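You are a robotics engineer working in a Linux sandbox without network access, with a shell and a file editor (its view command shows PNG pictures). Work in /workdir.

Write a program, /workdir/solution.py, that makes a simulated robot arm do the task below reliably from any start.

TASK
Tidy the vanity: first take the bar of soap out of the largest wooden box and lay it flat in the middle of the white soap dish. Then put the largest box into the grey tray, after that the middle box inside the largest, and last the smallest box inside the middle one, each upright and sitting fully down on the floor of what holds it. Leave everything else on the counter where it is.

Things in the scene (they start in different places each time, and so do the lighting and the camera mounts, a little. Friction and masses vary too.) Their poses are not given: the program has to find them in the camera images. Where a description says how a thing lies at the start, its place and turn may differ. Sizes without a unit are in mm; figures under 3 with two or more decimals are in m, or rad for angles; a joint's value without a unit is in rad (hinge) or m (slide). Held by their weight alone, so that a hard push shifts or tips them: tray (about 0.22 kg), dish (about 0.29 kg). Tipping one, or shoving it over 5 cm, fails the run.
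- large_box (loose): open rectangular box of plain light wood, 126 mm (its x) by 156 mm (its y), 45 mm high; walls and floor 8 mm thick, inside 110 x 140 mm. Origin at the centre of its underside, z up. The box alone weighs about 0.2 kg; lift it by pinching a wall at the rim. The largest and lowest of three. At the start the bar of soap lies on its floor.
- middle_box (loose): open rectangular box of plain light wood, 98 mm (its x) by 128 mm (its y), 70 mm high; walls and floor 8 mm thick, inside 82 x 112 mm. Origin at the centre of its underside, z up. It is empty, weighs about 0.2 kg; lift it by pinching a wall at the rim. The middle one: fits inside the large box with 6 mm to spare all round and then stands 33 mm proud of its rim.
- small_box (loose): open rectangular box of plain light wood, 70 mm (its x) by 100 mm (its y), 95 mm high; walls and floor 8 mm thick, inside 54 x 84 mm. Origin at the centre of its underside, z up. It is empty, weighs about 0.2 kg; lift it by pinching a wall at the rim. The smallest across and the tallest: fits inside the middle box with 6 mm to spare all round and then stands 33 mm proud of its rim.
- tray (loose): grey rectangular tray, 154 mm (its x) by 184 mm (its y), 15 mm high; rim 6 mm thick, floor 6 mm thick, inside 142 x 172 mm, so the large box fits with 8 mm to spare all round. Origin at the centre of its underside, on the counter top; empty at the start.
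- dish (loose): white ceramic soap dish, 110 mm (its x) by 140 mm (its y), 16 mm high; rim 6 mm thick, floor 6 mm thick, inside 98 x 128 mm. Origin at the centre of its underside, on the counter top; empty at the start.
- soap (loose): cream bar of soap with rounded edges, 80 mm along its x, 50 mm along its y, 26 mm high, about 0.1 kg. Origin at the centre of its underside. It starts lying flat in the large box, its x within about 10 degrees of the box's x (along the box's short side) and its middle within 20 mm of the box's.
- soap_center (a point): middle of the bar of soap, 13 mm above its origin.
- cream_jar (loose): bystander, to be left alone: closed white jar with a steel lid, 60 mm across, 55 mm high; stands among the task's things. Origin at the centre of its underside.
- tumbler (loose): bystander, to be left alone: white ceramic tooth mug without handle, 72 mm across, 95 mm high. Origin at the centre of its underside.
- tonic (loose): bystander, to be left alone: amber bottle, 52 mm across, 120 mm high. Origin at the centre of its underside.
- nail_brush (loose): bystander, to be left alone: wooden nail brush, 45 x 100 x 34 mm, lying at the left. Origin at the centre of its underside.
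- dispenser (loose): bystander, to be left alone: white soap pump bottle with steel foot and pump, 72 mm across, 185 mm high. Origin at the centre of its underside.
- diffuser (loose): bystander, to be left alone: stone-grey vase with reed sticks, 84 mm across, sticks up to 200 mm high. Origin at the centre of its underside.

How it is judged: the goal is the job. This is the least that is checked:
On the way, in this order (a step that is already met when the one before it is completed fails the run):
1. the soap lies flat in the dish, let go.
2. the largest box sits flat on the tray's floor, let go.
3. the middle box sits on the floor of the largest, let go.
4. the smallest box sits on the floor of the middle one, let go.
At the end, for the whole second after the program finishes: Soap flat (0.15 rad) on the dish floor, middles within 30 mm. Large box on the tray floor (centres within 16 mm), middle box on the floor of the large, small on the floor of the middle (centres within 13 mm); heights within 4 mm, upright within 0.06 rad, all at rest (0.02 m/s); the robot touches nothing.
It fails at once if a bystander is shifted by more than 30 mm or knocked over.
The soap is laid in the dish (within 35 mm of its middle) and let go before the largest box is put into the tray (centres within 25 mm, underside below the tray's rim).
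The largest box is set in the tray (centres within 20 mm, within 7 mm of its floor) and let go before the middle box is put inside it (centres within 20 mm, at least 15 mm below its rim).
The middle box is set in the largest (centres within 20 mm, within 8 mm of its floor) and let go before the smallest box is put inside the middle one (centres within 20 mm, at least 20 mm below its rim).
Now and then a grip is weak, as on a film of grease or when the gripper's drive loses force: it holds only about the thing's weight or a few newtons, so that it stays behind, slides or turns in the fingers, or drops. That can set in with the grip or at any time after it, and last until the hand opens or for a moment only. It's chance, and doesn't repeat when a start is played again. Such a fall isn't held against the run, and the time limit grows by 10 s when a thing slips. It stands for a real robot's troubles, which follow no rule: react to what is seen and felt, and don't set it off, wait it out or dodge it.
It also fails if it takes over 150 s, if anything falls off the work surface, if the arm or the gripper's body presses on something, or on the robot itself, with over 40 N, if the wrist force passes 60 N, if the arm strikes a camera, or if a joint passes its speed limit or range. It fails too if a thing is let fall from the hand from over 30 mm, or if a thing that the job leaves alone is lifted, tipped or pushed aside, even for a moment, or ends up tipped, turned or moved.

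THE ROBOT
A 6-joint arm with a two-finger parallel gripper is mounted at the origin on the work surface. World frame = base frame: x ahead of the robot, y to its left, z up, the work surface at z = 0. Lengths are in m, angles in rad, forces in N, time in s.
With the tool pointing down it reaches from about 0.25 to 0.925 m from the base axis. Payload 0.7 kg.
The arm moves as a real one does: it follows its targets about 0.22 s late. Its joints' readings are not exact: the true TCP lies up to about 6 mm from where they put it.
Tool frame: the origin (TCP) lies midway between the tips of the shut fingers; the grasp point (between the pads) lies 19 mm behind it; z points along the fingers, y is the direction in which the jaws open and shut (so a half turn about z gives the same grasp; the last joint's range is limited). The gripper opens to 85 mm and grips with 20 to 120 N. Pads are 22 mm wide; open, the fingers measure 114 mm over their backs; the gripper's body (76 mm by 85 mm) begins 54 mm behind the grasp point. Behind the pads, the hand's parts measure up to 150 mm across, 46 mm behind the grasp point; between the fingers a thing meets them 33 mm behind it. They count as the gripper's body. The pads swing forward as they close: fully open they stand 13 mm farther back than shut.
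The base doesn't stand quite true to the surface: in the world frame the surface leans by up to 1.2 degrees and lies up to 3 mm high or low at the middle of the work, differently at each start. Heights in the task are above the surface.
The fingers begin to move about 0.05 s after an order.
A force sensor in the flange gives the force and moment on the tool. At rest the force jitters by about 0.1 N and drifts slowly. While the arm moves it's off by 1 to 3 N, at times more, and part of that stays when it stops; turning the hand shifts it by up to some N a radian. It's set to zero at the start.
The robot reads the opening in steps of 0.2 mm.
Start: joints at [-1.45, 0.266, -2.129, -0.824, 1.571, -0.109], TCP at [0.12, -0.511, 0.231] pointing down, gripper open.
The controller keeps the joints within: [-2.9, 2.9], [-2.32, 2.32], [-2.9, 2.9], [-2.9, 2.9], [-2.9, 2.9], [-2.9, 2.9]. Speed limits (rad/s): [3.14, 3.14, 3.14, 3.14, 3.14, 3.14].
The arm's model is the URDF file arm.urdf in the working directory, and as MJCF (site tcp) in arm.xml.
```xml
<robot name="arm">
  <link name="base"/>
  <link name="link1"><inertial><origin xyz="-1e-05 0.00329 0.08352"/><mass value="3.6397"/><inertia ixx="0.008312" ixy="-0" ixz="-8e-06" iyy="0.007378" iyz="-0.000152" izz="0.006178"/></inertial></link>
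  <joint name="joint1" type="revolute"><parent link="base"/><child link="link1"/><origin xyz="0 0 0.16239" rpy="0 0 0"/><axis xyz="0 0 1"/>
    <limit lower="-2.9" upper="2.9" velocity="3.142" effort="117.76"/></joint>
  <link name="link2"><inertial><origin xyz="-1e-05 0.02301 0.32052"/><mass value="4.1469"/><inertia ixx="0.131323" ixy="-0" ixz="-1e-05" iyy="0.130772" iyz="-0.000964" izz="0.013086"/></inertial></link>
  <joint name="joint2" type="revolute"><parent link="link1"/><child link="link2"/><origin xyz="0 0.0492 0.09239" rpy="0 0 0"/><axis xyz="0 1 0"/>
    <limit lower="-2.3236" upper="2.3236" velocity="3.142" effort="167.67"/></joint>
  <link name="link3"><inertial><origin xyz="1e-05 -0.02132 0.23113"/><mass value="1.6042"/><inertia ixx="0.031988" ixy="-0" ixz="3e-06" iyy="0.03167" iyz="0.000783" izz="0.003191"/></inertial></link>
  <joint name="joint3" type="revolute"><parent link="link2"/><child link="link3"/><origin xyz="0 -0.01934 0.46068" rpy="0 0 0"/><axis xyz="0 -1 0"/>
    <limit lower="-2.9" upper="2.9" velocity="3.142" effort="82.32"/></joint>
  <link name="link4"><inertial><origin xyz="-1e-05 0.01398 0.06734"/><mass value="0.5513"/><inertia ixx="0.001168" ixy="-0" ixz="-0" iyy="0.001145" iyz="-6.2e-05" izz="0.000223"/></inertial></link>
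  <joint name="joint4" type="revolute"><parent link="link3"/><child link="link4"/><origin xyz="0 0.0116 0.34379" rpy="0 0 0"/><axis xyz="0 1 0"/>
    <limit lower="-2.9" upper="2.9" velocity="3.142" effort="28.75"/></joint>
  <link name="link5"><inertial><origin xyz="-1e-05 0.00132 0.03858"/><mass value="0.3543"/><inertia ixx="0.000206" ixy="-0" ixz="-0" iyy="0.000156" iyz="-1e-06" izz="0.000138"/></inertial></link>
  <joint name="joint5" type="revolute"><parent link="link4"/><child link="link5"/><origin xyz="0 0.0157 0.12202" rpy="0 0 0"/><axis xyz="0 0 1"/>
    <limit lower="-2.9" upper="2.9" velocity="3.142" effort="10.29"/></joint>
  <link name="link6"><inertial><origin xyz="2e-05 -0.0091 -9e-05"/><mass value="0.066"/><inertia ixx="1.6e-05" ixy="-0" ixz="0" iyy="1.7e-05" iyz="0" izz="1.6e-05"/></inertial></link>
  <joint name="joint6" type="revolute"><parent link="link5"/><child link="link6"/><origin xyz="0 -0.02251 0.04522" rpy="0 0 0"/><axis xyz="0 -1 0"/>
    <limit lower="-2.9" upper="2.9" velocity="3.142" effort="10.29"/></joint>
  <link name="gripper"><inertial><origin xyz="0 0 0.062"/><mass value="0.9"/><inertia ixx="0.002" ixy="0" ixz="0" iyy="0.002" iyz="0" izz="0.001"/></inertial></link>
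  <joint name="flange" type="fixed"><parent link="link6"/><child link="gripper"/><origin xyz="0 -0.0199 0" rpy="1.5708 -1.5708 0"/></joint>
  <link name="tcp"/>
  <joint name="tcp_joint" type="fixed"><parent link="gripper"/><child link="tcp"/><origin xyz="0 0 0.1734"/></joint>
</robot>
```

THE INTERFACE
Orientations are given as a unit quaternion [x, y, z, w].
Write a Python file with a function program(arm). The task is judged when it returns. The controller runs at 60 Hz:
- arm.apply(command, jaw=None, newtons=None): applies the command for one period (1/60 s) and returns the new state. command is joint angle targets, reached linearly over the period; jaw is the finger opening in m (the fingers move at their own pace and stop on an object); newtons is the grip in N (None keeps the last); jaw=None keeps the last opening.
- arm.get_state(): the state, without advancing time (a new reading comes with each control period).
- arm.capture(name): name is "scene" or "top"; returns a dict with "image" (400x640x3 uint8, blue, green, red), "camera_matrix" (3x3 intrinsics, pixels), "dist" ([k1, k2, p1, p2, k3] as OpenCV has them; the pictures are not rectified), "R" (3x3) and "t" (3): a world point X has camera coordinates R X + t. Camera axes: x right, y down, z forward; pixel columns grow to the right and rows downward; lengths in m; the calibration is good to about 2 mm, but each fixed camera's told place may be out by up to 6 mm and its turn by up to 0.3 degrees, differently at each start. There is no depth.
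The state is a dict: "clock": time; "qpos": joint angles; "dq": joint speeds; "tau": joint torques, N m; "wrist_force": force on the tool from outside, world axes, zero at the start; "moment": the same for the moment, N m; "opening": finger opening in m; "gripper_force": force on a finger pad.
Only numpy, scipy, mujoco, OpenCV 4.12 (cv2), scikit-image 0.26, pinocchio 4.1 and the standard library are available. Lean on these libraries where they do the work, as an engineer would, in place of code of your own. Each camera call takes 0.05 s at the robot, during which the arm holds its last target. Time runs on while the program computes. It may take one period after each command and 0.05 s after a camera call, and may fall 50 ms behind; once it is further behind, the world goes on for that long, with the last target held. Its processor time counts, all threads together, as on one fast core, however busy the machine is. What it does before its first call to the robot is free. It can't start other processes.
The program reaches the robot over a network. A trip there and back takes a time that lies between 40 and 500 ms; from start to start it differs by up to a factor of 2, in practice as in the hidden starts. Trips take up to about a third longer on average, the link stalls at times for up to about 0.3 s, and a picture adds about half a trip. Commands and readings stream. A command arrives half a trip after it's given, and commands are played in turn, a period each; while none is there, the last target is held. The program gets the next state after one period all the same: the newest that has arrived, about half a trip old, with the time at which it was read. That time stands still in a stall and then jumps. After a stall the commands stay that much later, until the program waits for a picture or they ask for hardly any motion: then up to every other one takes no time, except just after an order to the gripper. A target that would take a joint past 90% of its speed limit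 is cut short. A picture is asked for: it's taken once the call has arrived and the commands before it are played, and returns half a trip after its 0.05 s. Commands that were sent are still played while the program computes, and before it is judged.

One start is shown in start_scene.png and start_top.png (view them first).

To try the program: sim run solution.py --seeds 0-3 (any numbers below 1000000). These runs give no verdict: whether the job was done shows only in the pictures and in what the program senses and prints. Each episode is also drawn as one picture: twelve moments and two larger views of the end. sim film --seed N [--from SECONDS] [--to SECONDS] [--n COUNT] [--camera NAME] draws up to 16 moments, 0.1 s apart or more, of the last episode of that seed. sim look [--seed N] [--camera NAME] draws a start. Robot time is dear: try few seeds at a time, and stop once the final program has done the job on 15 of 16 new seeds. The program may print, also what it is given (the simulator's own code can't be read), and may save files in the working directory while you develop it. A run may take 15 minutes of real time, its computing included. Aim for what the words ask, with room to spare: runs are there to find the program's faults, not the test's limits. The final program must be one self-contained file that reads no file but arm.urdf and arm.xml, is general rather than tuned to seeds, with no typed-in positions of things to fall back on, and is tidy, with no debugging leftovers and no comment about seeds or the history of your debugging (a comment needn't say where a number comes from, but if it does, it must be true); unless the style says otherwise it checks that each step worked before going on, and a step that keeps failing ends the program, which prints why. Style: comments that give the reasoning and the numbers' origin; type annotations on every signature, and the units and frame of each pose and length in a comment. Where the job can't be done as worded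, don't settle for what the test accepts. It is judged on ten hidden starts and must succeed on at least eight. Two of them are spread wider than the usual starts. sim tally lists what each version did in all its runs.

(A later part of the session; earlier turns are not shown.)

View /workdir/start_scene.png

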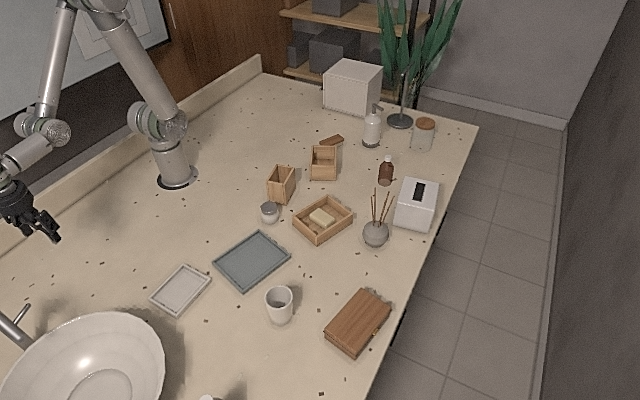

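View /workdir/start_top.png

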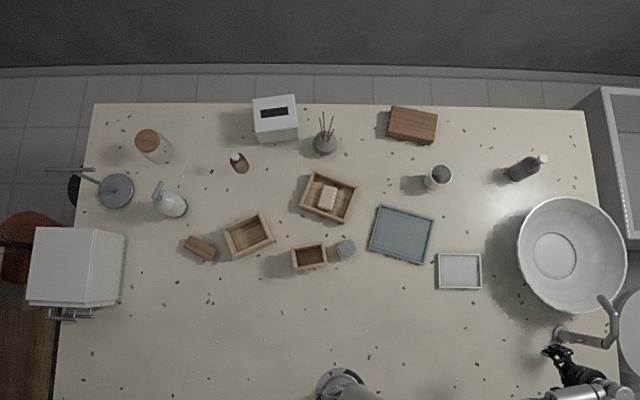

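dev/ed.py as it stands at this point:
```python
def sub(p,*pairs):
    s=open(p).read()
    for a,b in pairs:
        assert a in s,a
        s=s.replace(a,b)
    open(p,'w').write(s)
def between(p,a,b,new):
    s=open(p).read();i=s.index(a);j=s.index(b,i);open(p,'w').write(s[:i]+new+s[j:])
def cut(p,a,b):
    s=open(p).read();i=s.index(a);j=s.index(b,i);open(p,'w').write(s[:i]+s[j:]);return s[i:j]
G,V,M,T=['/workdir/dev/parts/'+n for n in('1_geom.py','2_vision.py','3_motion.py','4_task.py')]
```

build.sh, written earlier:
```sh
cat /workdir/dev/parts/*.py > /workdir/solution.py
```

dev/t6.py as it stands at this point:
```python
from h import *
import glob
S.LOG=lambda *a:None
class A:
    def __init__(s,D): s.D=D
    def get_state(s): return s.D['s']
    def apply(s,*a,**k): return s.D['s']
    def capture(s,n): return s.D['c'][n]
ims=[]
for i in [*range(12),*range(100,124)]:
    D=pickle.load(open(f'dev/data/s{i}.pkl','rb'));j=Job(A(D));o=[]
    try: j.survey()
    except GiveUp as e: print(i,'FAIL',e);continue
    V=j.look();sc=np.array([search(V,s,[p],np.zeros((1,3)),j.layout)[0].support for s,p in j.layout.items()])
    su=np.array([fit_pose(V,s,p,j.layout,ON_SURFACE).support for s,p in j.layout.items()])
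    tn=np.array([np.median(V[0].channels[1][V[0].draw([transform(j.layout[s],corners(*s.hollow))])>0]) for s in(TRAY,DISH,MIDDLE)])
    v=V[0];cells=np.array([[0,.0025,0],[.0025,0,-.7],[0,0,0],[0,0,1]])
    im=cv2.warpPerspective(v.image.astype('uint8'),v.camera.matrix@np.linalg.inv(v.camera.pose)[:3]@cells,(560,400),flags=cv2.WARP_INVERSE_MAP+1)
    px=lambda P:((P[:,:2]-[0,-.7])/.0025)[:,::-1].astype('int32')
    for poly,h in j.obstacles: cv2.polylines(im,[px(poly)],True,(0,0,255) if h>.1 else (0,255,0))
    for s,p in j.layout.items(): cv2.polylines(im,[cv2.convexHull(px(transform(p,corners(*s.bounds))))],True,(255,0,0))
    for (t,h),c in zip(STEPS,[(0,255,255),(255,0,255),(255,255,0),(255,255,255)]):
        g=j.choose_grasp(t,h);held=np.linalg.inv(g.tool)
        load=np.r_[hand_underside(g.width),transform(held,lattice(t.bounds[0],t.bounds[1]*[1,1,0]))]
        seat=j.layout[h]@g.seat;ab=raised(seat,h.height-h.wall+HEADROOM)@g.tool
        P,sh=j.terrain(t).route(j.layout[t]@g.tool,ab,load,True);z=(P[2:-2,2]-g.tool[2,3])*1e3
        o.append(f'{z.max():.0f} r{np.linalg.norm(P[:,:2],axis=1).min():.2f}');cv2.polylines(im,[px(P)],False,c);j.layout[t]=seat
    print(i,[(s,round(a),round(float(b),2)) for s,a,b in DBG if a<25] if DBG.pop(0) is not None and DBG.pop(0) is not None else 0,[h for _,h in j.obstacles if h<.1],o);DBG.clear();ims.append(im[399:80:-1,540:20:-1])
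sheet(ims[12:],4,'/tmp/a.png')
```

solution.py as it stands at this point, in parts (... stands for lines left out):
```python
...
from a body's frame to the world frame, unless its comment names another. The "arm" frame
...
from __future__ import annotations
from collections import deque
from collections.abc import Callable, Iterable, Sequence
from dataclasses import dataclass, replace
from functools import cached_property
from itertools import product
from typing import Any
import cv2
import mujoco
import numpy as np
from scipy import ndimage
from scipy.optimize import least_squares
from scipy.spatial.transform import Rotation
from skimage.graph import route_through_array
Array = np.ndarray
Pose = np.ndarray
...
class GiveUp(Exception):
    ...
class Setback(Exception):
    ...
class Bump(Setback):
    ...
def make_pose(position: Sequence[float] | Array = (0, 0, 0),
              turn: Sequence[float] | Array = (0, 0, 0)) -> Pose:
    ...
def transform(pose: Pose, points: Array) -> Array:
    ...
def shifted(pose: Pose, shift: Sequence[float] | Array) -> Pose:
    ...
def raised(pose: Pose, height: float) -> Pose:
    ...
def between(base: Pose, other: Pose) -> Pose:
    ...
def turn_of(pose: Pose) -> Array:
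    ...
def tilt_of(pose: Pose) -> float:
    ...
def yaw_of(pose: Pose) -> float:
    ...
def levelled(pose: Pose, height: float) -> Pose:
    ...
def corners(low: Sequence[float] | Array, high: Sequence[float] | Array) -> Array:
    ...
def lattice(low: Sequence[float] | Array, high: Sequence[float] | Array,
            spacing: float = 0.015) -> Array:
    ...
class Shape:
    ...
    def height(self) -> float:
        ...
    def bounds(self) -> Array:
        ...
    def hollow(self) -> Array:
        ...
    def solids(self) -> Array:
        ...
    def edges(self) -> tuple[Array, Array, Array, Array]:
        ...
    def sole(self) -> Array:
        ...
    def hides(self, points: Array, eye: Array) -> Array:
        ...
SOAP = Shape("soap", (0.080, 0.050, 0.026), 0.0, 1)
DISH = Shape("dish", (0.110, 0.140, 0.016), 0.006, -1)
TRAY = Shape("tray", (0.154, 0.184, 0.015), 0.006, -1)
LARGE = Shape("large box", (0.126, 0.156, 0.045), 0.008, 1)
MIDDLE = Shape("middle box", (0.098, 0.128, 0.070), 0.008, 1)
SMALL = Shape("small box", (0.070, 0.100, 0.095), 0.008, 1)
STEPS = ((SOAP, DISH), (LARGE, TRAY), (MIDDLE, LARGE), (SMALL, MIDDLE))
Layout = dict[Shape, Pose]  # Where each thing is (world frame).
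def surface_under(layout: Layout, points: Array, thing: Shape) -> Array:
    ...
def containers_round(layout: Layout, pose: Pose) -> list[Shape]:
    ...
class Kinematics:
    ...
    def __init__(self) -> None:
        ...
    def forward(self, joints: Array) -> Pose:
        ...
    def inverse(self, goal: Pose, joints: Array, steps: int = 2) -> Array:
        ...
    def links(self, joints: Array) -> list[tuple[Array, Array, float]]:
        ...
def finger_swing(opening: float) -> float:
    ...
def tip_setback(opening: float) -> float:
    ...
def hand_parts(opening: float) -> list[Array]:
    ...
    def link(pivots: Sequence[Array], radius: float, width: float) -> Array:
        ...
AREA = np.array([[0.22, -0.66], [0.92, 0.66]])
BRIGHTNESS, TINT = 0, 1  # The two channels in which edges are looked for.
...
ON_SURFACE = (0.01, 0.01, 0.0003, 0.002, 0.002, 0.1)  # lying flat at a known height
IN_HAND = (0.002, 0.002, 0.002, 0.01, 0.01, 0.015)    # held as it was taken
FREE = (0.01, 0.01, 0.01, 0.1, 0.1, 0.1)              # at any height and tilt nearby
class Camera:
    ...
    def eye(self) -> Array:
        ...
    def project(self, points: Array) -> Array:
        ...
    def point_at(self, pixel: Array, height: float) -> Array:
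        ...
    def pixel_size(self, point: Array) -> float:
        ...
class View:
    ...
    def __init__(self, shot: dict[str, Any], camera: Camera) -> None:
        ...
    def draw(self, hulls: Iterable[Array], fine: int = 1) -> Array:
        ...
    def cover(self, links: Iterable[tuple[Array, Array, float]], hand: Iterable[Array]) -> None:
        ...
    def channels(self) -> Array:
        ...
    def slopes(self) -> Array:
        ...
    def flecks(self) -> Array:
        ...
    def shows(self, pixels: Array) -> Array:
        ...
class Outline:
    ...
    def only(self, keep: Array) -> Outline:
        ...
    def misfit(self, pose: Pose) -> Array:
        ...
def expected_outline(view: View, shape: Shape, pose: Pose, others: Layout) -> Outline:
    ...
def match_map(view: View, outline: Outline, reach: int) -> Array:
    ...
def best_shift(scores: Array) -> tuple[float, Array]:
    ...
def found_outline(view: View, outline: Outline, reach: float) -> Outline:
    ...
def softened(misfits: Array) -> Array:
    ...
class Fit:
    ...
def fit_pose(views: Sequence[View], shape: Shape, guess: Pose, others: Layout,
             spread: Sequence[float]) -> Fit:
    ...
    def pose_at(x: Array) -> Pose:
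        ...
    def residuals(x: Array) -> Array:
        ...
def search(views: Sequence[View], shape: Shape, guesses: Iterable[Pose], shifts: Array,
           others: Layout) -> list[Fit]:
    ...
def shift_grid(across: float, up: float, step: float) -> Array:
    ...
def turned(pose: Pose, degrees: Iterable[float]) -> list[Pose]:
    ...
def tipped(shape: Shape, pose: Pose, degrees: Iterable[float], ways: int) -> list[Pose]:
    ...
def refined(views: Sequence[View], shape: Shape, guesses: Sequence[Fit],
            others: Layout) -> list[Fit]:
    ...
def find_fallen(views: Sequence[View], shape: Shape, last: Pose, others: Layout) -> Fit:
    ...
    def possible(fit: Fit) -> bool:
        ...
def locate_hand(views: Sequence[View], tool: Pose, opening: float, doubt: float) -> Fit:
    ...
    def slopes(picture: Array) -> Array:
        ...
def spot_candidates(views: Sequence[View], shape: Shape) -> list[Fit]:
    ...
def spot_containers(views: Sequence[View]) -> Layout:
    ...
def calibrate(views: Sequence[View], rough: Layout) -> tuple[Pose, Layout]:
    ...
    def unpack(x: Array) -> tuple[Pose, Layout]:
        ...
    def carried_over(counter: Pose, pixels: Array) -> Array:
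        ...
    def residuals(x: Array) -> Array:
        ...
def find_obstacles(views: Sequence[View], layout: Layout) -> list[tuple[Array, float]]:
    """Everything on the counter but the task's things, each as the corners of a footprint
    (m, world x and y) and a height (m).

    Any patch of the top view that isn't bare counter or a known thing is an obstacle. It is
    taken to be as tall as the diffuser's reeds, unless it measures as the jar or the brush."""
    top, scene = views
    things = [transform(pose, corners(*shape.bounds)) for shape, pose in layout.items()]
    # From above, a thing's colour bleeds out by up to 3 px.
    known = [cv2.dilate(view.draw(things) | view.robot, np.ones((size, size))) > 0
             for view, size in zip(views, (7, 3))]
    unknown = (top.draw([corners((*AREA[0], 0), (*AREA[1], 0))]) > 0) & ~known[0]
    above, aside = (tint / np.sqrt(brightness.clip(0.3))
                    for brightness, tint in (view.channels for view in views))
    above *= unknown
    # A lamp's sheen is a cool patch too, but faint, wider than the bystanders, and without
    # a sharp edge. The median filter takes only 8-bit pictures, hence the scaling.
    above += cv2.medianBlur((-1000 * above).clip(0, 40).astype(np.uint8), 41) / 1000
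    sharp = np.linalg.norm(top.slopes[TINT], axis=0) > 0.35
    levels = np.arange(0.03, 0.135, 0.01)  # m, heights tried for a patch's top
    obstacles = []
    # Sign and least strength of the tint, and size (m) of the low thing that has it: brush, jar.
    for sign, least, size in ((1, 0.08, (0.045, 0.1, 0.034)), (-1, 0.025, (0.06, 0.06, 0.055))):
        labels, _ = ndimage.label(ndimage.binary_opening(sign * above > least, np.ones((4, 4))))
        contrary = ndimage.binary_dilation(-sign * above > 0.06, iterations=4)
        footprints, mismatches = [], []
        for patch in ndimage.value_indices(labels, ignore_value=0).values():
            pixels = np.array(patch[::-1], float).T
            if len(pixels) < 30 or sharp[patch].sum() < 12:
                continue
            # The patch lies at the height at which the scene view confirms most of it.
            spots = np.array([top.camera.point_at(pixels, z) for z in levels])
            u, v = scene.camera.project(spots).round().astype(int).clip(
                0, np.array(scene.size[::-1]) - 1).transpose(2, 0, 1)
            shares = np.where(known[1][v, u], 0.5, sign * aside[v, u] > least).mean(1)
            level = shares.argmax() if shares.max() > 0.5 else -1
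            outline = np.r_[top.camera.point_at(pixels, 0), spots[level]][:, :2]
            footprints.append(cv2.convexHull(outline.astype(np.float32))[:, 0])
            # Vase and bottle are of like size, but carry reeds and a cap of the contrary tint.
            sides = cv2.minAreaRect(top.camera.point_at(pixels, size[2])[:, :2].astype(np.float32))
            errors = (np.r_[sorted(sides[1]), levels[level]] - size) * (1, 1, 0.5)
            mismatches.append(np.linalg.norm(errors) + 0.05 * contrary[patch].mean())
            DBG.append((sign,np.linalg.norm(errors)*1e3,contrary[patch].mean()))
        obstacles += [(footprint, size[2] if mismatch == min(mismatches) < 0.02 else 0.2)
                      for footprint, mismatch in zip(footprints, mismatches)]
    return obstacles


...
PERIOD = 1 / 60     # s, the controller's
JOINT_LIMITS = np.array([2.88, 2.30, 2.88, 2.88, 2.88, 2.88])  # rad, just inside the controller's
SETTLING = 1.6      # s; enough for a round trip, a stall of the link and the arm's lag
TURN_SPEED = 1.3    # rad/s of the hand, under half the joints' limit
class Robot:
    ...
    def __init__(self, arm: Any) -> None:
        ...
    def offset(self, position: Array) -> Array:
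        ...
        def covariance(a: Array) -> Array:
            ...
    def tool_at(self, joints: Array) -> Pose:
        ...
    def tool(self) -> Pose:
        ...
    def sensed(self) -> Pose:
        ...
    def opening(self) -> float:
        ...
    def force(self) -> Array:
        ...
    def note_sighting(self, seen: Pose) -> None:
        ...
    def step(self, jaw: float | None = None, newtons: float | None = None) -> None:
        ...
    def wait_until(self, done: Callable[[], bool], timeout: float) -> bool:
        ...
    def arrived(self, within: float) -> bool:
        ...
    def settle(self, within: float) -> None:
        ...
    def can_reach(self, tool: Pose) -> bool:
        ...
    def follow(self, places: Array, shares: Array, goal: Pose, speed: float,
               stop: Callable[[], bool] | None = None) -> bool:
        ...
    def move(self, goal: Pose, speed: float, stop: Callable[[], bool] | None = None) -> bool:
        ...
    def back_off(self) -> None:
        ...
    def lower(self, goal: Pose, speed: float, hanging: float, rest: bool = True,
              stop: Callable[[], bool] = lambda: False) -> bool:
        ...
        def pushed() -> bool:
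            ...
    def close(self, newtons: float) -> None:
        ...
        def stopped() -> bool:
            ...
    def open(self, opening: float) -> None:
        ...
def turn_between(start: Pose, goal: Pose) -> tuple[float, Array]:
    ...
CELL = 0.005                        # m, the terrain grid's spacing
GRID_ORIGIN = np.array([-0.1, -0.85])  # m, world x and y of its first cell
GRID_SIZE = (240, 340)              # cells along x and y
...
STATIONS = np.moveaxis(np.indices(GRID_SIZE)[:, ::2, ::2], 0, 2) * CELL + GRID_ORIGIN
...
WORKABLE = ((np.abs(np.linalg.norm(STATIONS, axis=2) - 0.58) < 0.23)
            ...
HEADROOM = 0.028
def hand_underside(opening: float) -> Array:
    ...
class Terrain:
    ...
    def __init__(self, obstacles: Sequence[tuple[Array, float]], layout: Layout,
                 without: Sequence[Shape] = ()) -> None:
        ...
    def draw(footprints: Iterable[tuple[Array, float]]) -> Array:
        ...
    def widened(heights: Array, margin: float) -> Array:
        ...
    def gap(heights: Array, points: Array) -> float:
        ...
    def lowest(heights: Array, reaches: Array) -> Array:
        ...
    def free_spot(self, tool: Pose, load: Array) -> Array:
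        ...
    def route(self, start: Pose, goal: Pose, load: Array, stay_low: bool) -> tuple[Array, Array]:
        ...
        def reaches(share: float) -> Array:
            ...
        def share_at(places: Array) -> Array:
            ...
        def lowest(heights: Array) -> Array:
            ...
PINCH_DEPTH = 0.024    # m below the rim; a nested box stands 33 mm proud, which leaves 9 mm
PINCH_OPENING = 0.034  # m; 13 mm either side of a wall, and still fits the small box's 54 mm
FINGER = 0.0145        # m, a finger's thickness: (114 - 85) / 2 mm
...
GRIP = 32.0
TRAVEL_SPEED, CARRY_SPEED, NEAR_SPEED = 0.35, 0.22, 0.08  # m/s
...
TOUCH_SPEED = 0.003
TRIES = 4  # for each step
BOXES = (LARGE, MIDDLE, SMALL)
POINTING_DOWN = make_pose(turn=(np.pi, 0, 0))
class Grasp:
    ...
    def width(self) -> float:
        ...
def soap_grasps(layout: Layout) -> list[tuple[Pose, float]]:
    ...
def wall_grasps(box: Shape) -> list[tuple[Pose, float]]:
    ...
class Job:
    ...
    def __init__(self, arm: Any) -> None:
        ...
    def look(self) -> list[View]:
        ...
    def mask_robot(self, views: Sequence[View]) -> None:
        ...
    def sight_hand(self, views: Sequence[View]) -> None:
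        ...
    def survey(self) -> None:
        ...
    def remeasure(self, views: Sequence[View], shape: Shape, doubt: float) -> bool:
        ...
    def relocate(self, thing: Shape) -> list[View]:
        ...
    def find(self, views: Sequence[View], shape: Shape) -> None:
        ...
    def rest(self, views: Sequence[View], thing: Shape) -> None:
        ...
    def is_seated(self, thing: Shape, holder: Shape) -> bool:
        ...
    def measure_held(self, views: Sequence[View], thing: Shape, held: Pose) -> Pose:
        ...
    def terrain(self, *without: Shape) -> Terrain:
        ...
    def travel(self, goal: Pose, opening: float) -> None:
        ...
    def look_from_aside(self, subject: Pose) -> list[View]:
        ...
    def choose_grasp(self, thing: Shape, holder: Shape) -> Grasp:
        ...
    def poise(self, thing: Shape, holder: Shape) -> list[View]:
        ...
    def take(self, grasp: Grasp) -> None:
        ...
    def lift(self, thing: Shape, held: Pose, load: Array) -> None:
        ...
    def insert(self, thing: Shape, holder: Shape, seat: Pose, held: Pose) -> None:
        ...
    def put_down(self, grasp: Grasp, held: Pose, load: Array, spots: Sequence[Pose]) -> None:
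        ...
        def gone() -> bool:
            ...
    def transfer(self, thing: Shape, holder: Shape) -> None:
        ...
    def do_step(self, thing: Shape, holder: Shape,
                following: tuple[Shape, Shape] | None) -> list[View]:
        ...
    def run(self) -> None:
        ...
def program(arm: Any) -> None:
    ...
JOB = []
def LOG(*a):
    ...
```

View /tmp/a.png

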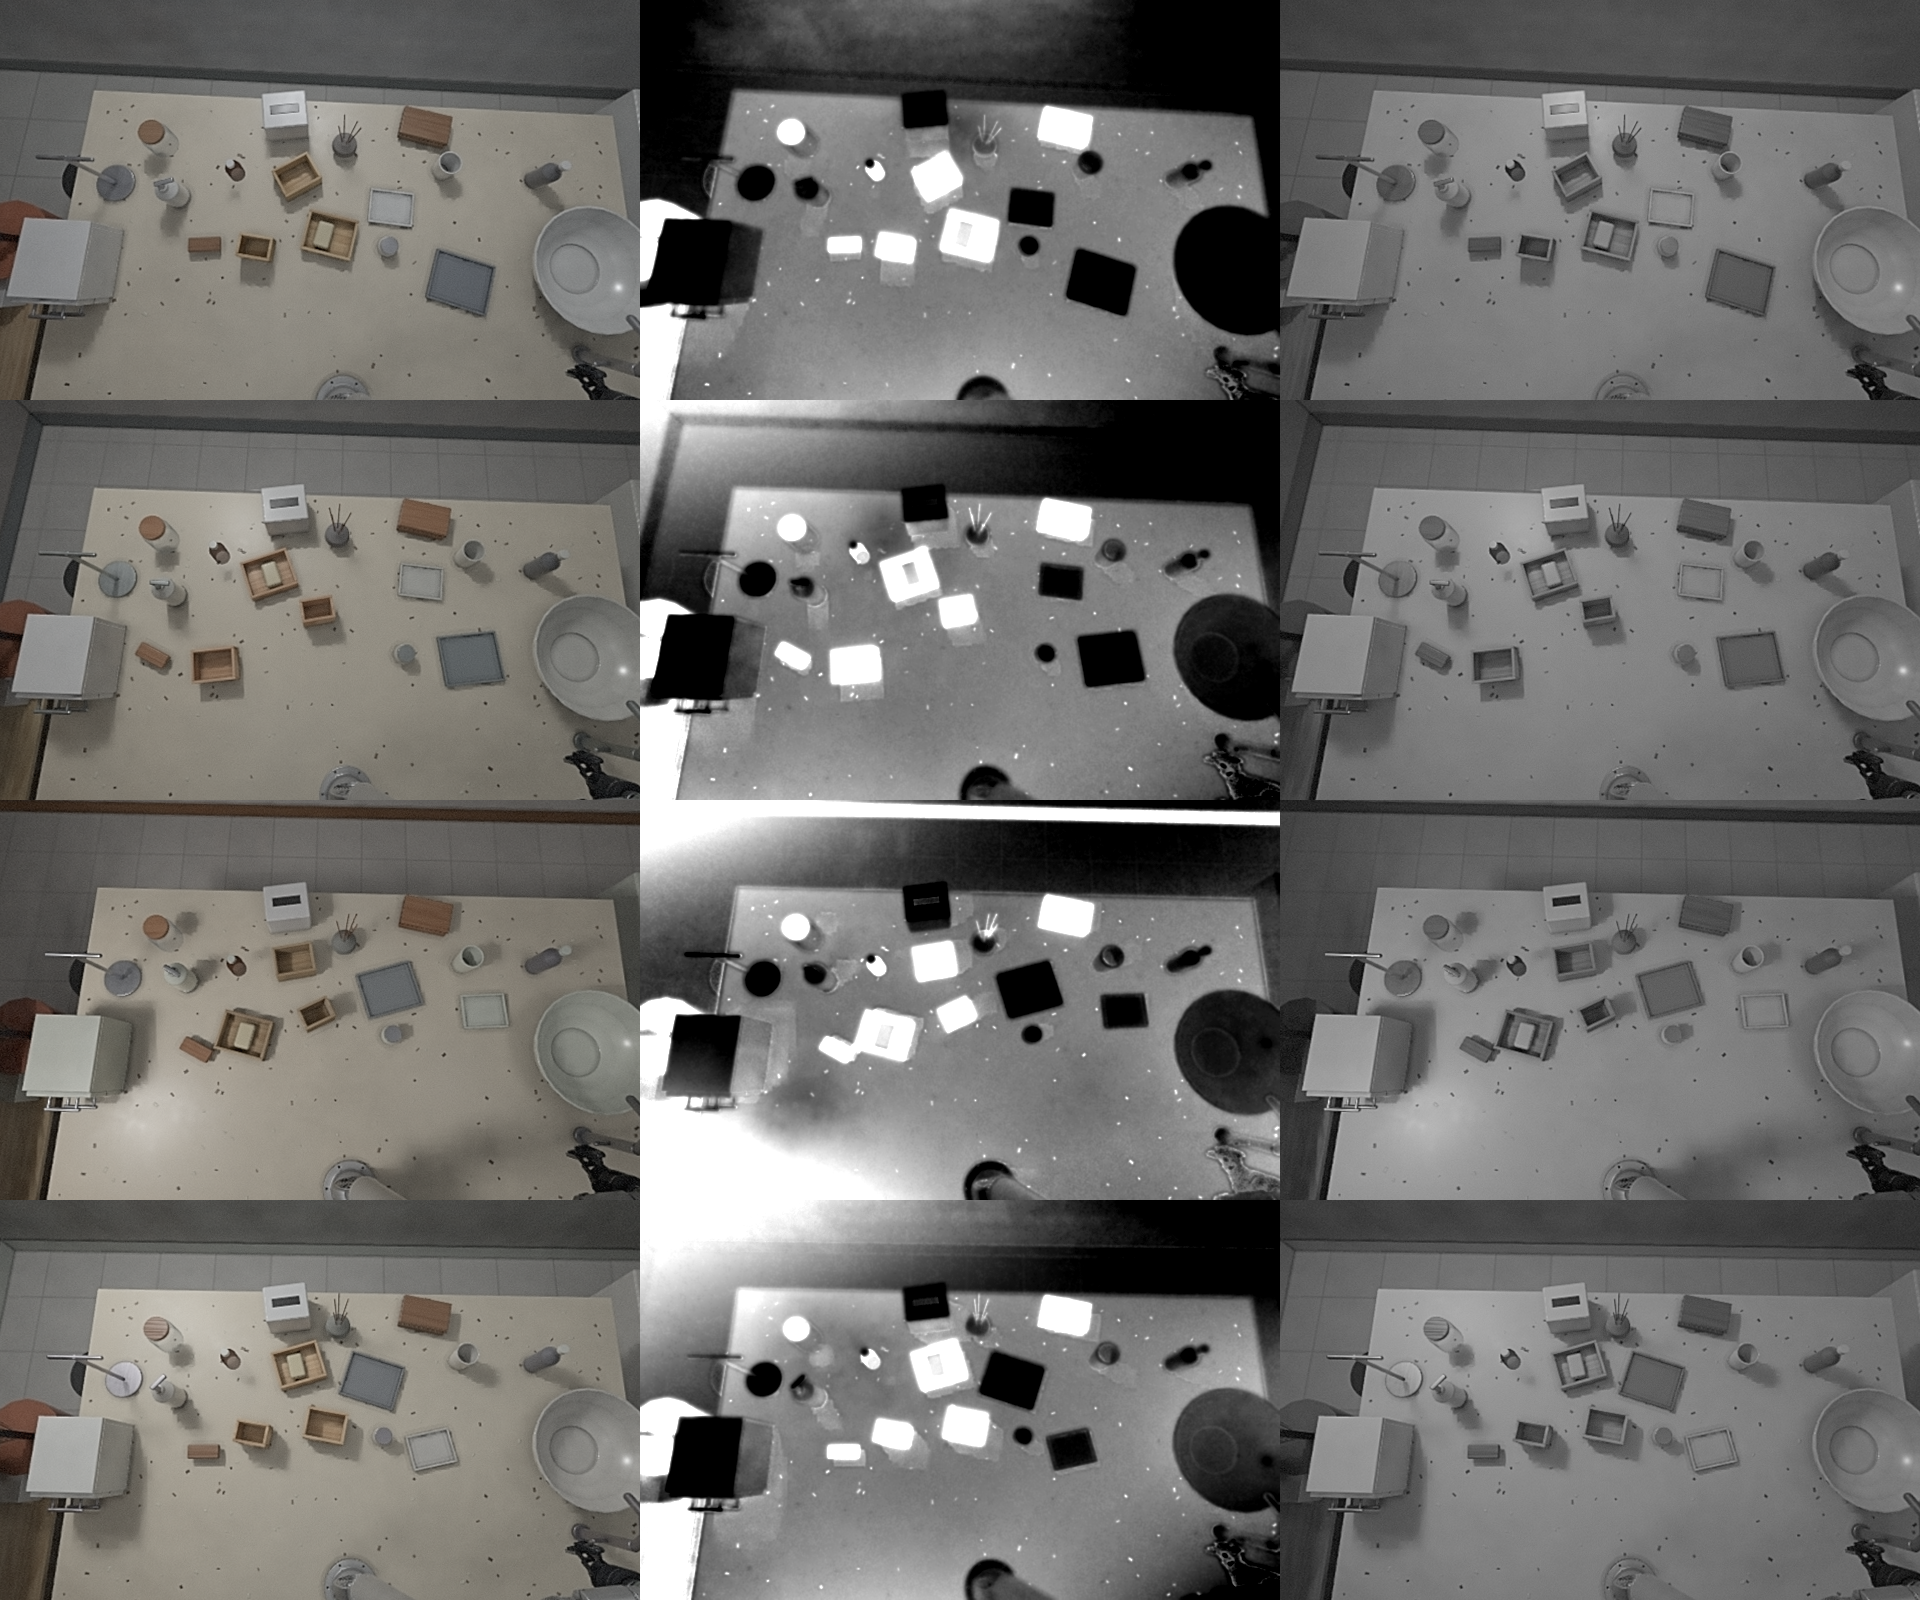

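```bash
cd /workdir/dev; python - <<'E'
from ed import *
between(V,"    above *= unknown\n","    levels = np.arange(0.03",'''    # A lamp's sheen is a cool patch too, but bright, faint, wider than the bystanders, and
    # without a sharp edge. The median filter takes only 8-bit pictures, hence the scaling.
    brightness = top.channels[BRIGHTNESS]
    above *= unknown
    above += cv2.medianBlur((-1000 * above * (brightness > 1)).clip(0, 40).astype(np.uint8), 41) / 1000
    # In some light the grey vase has no tint, but it is darker than a shadow, which is warm.
    darkness = (0.75 - brightness).clip(0) * unknown
    above -= 0.2 * darkness * (above < 0.015)
    sharp = (np.linalg.norm(top.slopes[TINT], axis=0) > 0.35) | (darkness > 0.1)
''')
sub(V,("        contrary = ndimage.binary_dilation(-sign * above > 0.06, iterations=4)\n",""),
("            # Vase and bottle are of like size, but carry reeds and a cap of the contrary tint.\n",""),
("np.linalg.norm(errors) + 0.05 * contrary[patch].mean())","np.linalg.norm(errors))"),
("contrary[patch].mean()))","np.median(brightness[patch])))"))
E
cd ..; sh dev/build.sh; sed -i 's/sheet(ims\[12:\],4/sheet(ims,6/' dev/t6.py; python dev/t6.py
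```

View /tmp/a.png

```text
0 [(1, 11, 0.77), (-1, 6, 0.92)] [0.034, 0.055] ['73 r0.37', '43 r0.39', '79 r0.68', '112 r0.52']
1 [(1, 13, 0.71), (-1, 18, 0.68), (-1, 7, 0.86)] [0.034, 0.055] ['73 r0.55', '98 r0.35', '83 r0.48', '112 r0.46']
2 [(1, 16, 0.73), (-1, 15, 0.77)] [0.034, 0.055] ['73 r0.44', '123 r0.40', '79 r0.52', '112 r0.45']
3 [(1, 5, 0.72), (-1, 3, 0.77)] [0.034, 0.055] ['73 r0.48', '43 r0.58', '79 r0.44', '112 r0.46']
4 [(1, 11, 0.72), (-1, 18, 0.72), (-1, 4, 0.88)] [0.034, 0.055] ['78 r0.50', '123 r0.43', '79 r0.58', '112 r0.47']
5 [(1, 5, 0.81), (-1, 14, 0.74)] [0.034, 0.055] ['73 r0.47', '83 r0.35', '83 r0.35', '112 r0.37']
6 [(1, 10, 0.69), (-1, 20, 0.79), (-1, 4, 0.9)] [0.034, 0.055] ['73 r0.55', '43 r0.50', '123 r0.40', '112 r0.57']
7 [(1, 5, 0.65), (-1, 3, 0.75)] [0.034, 0.055] ['73 r0.51', '43 r0.46', '79 r0.59', '112 r0.48']
8 [(1, 13, 0.51), (-1, 20, 0.71), (-1, 5, 1.06)] [0.034, 0.055] ['73 r0.39', '98 r0.35', '79 r0.51', '112 r0.52']
9 [(1, 7, 0.75), (-1, 25, 0.66), (-1, 15, 0.8)] [0.034, 0.055] ['73 r0.63', '83 r0.44', '79 r0.41', '112 r0.35']
10 [(1, 11, 0.75), (-1, 7, 0.92)] [0.034, 0.055] ['73 r0.53', '98 r0.45', '79 r0.53', '112 r0.42']
11 [(1, 9, 0.66), (-1, 16, 0.95)] [0.034, 0.055] ['98 r0.42', '98 r0.36', '79 r0.38', '112 r0.41']
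100 [(1, 5, 0.75), (-1, 12, 0.76), (-1, 4, 0.84)] [0.034, 0.055] ['73 r0.52', '60 r0.46', '79 r0.51', '112 r0.52']
101 [(1, 9, 0.6), (-1, 3, 1.15)] [0.034, 0.055] ['73 r0.47', '83 r0.48', '79 r0.49', '112 r0.54']
102 [(1, 13, 0.61), (-1, 20, 0.65), (-1, 13, 1.04)] [0.034, 0.055] ['73 r0.53', '60 r0.56', '79 r0.47', '112 r0.39']
103 [(1, 7, 0.65), (-1, 11, 0.75), (-1, 3, 0.8)] [0.034, 0.055] ['73 r0.55', '43 r0.46', '79 r0.44', '112 r0.48']
104 [(1, 8, 0.62), (-1, 24, 0.67), (-1, 3, 1.13)] [0.034, 0.055] ['98 r0.48', '123 r0.44', '79 r0.43', '112 r0.59']
105 [(1, 10, 0.69), (-1, 20, 0.59), (-1, 3, 0.75)] [0.034, 0.055] ['78 r0.65', '123 r0.52', '123 r0.35', '112 r0.50']
106 [(1, 8, 0.66), (-1, 12, 0.79)] [0.034, 0.055] ['73 r0.52', '83 r0.36', '79 r0.44', '112 r0.36']
107 [(1, 9, 0.61), (-1, 15, 0.69), (-1, 7, 0.87)] [0.034, 0.055] ['73 r0.47', '44 r0.42', '79 r0.51', '112 r0.46']
108 [(1, 5, 0.61), (-1, 17, 0.64), (-1, 7, 0.86)] [0.034, 0.055] ['73 r0.49', '60 r0.43', '79 r0.46', '112 r0.47']
109 [(1, 8, 0.6), (-1, 25, 0.69), (-1, 3, 1.2)] [0.034, 0.055] ['73 r0.51', '43 r0.43', '79 r0.44', '112 r0.46']
110 [(1, 7, 0.62), (-1, 24, 0.58), (-1, 3, 1.19)] [0.034, 0.055] ['73 r0.37', '43 r0.48', '79 r0.41', '112 r0.56']
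111 [(1, 11, 0.62), (-1, 22, 0.8), (-1, 21, 0.87), (-1, 3, 0.98)] [0.034, 0.055] ['73 r0.53', '60 r0.49', '79 r0.44', '112 r0.58']
112 [(1, 12, 0.59), (-1, 3, 0.78)] [0.034, 0.055] ['73 r0.35', '98 r0.50', '79 r0.44', '112 r0.56']
113 [(1, 9, 0.69), (-1, 24, 1.02), (-1, 18, 0.69), (-1, 13, 0.84)] [0.034, 0.055] ['73 r0.59', '83 r0.51', '79 r0.36', '112 r0.35']
114 [(1, 8, 0.66), (-1, 4, 0.84)] [0.034, 0.055] ['123 r0.61', '83 r0.35', '123 r0.48', '112 r0.49']
115 [(1, 8, 0.63), (-1, 10, 0.76)] [0.034, 0.055] ['73 r0.57', '60 r0.52', '79 r0.40', '112 r0.47']
116 [(1, 7, 0.84), (-1, 4, 0.93)] [0.034, 0.055] ['73 r0.53', '43 r0.53', '79 r0.50', '112 r0.52']
117 [(1, 6, 0.59), (-1, 21, 0.6), (-1, 8, 0.97)] [0.034, 0.055] ['123 r0.39', '123 r0.46', '79 r0.57', '112 r0.48']
118 [(1, 16, 0.74), (-1, 6, 0.77)] [0.034, 0.055] ['73 r0.35', '123 r0.36', '123 r0.53', '112 r0.49']
119 [(1, 9, 0.64), (-1, 20, 0.71), (-1, 5, 0.96)] [0.034, 0.055] ['73 r0.53', '43 r0.55', '79 r0.50', '112 r0.43']
120 [(1, 9, 0.65), (-1, 3, 1.0)] [0.034, 0.055] ['73 r0.50', '123 r0.43', '79 r0.46', '112 r0.36']
121 [(1, 10, 0.63), (-1, 5, 0.75)] [0.034, 0.055] ['73 r0.36', '123 r0.45', '79 r0.59', '112 r0.47']
122 [(1, 8, 0.72), (-1, 11, 0.63), (-1, 7, 0.78)] [0.034, 0.055] ['73 r0.38', '123 r0.42', '79 r0.44', '112 r0.62']
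123 [(1, 8, 0.63), (-1, 19, 0.56), (-1, 10, 0.76)] [0.034, 0.055] ['73 r0.53', '123 r0.48', '79 r0.50', '112 r0.42']
```

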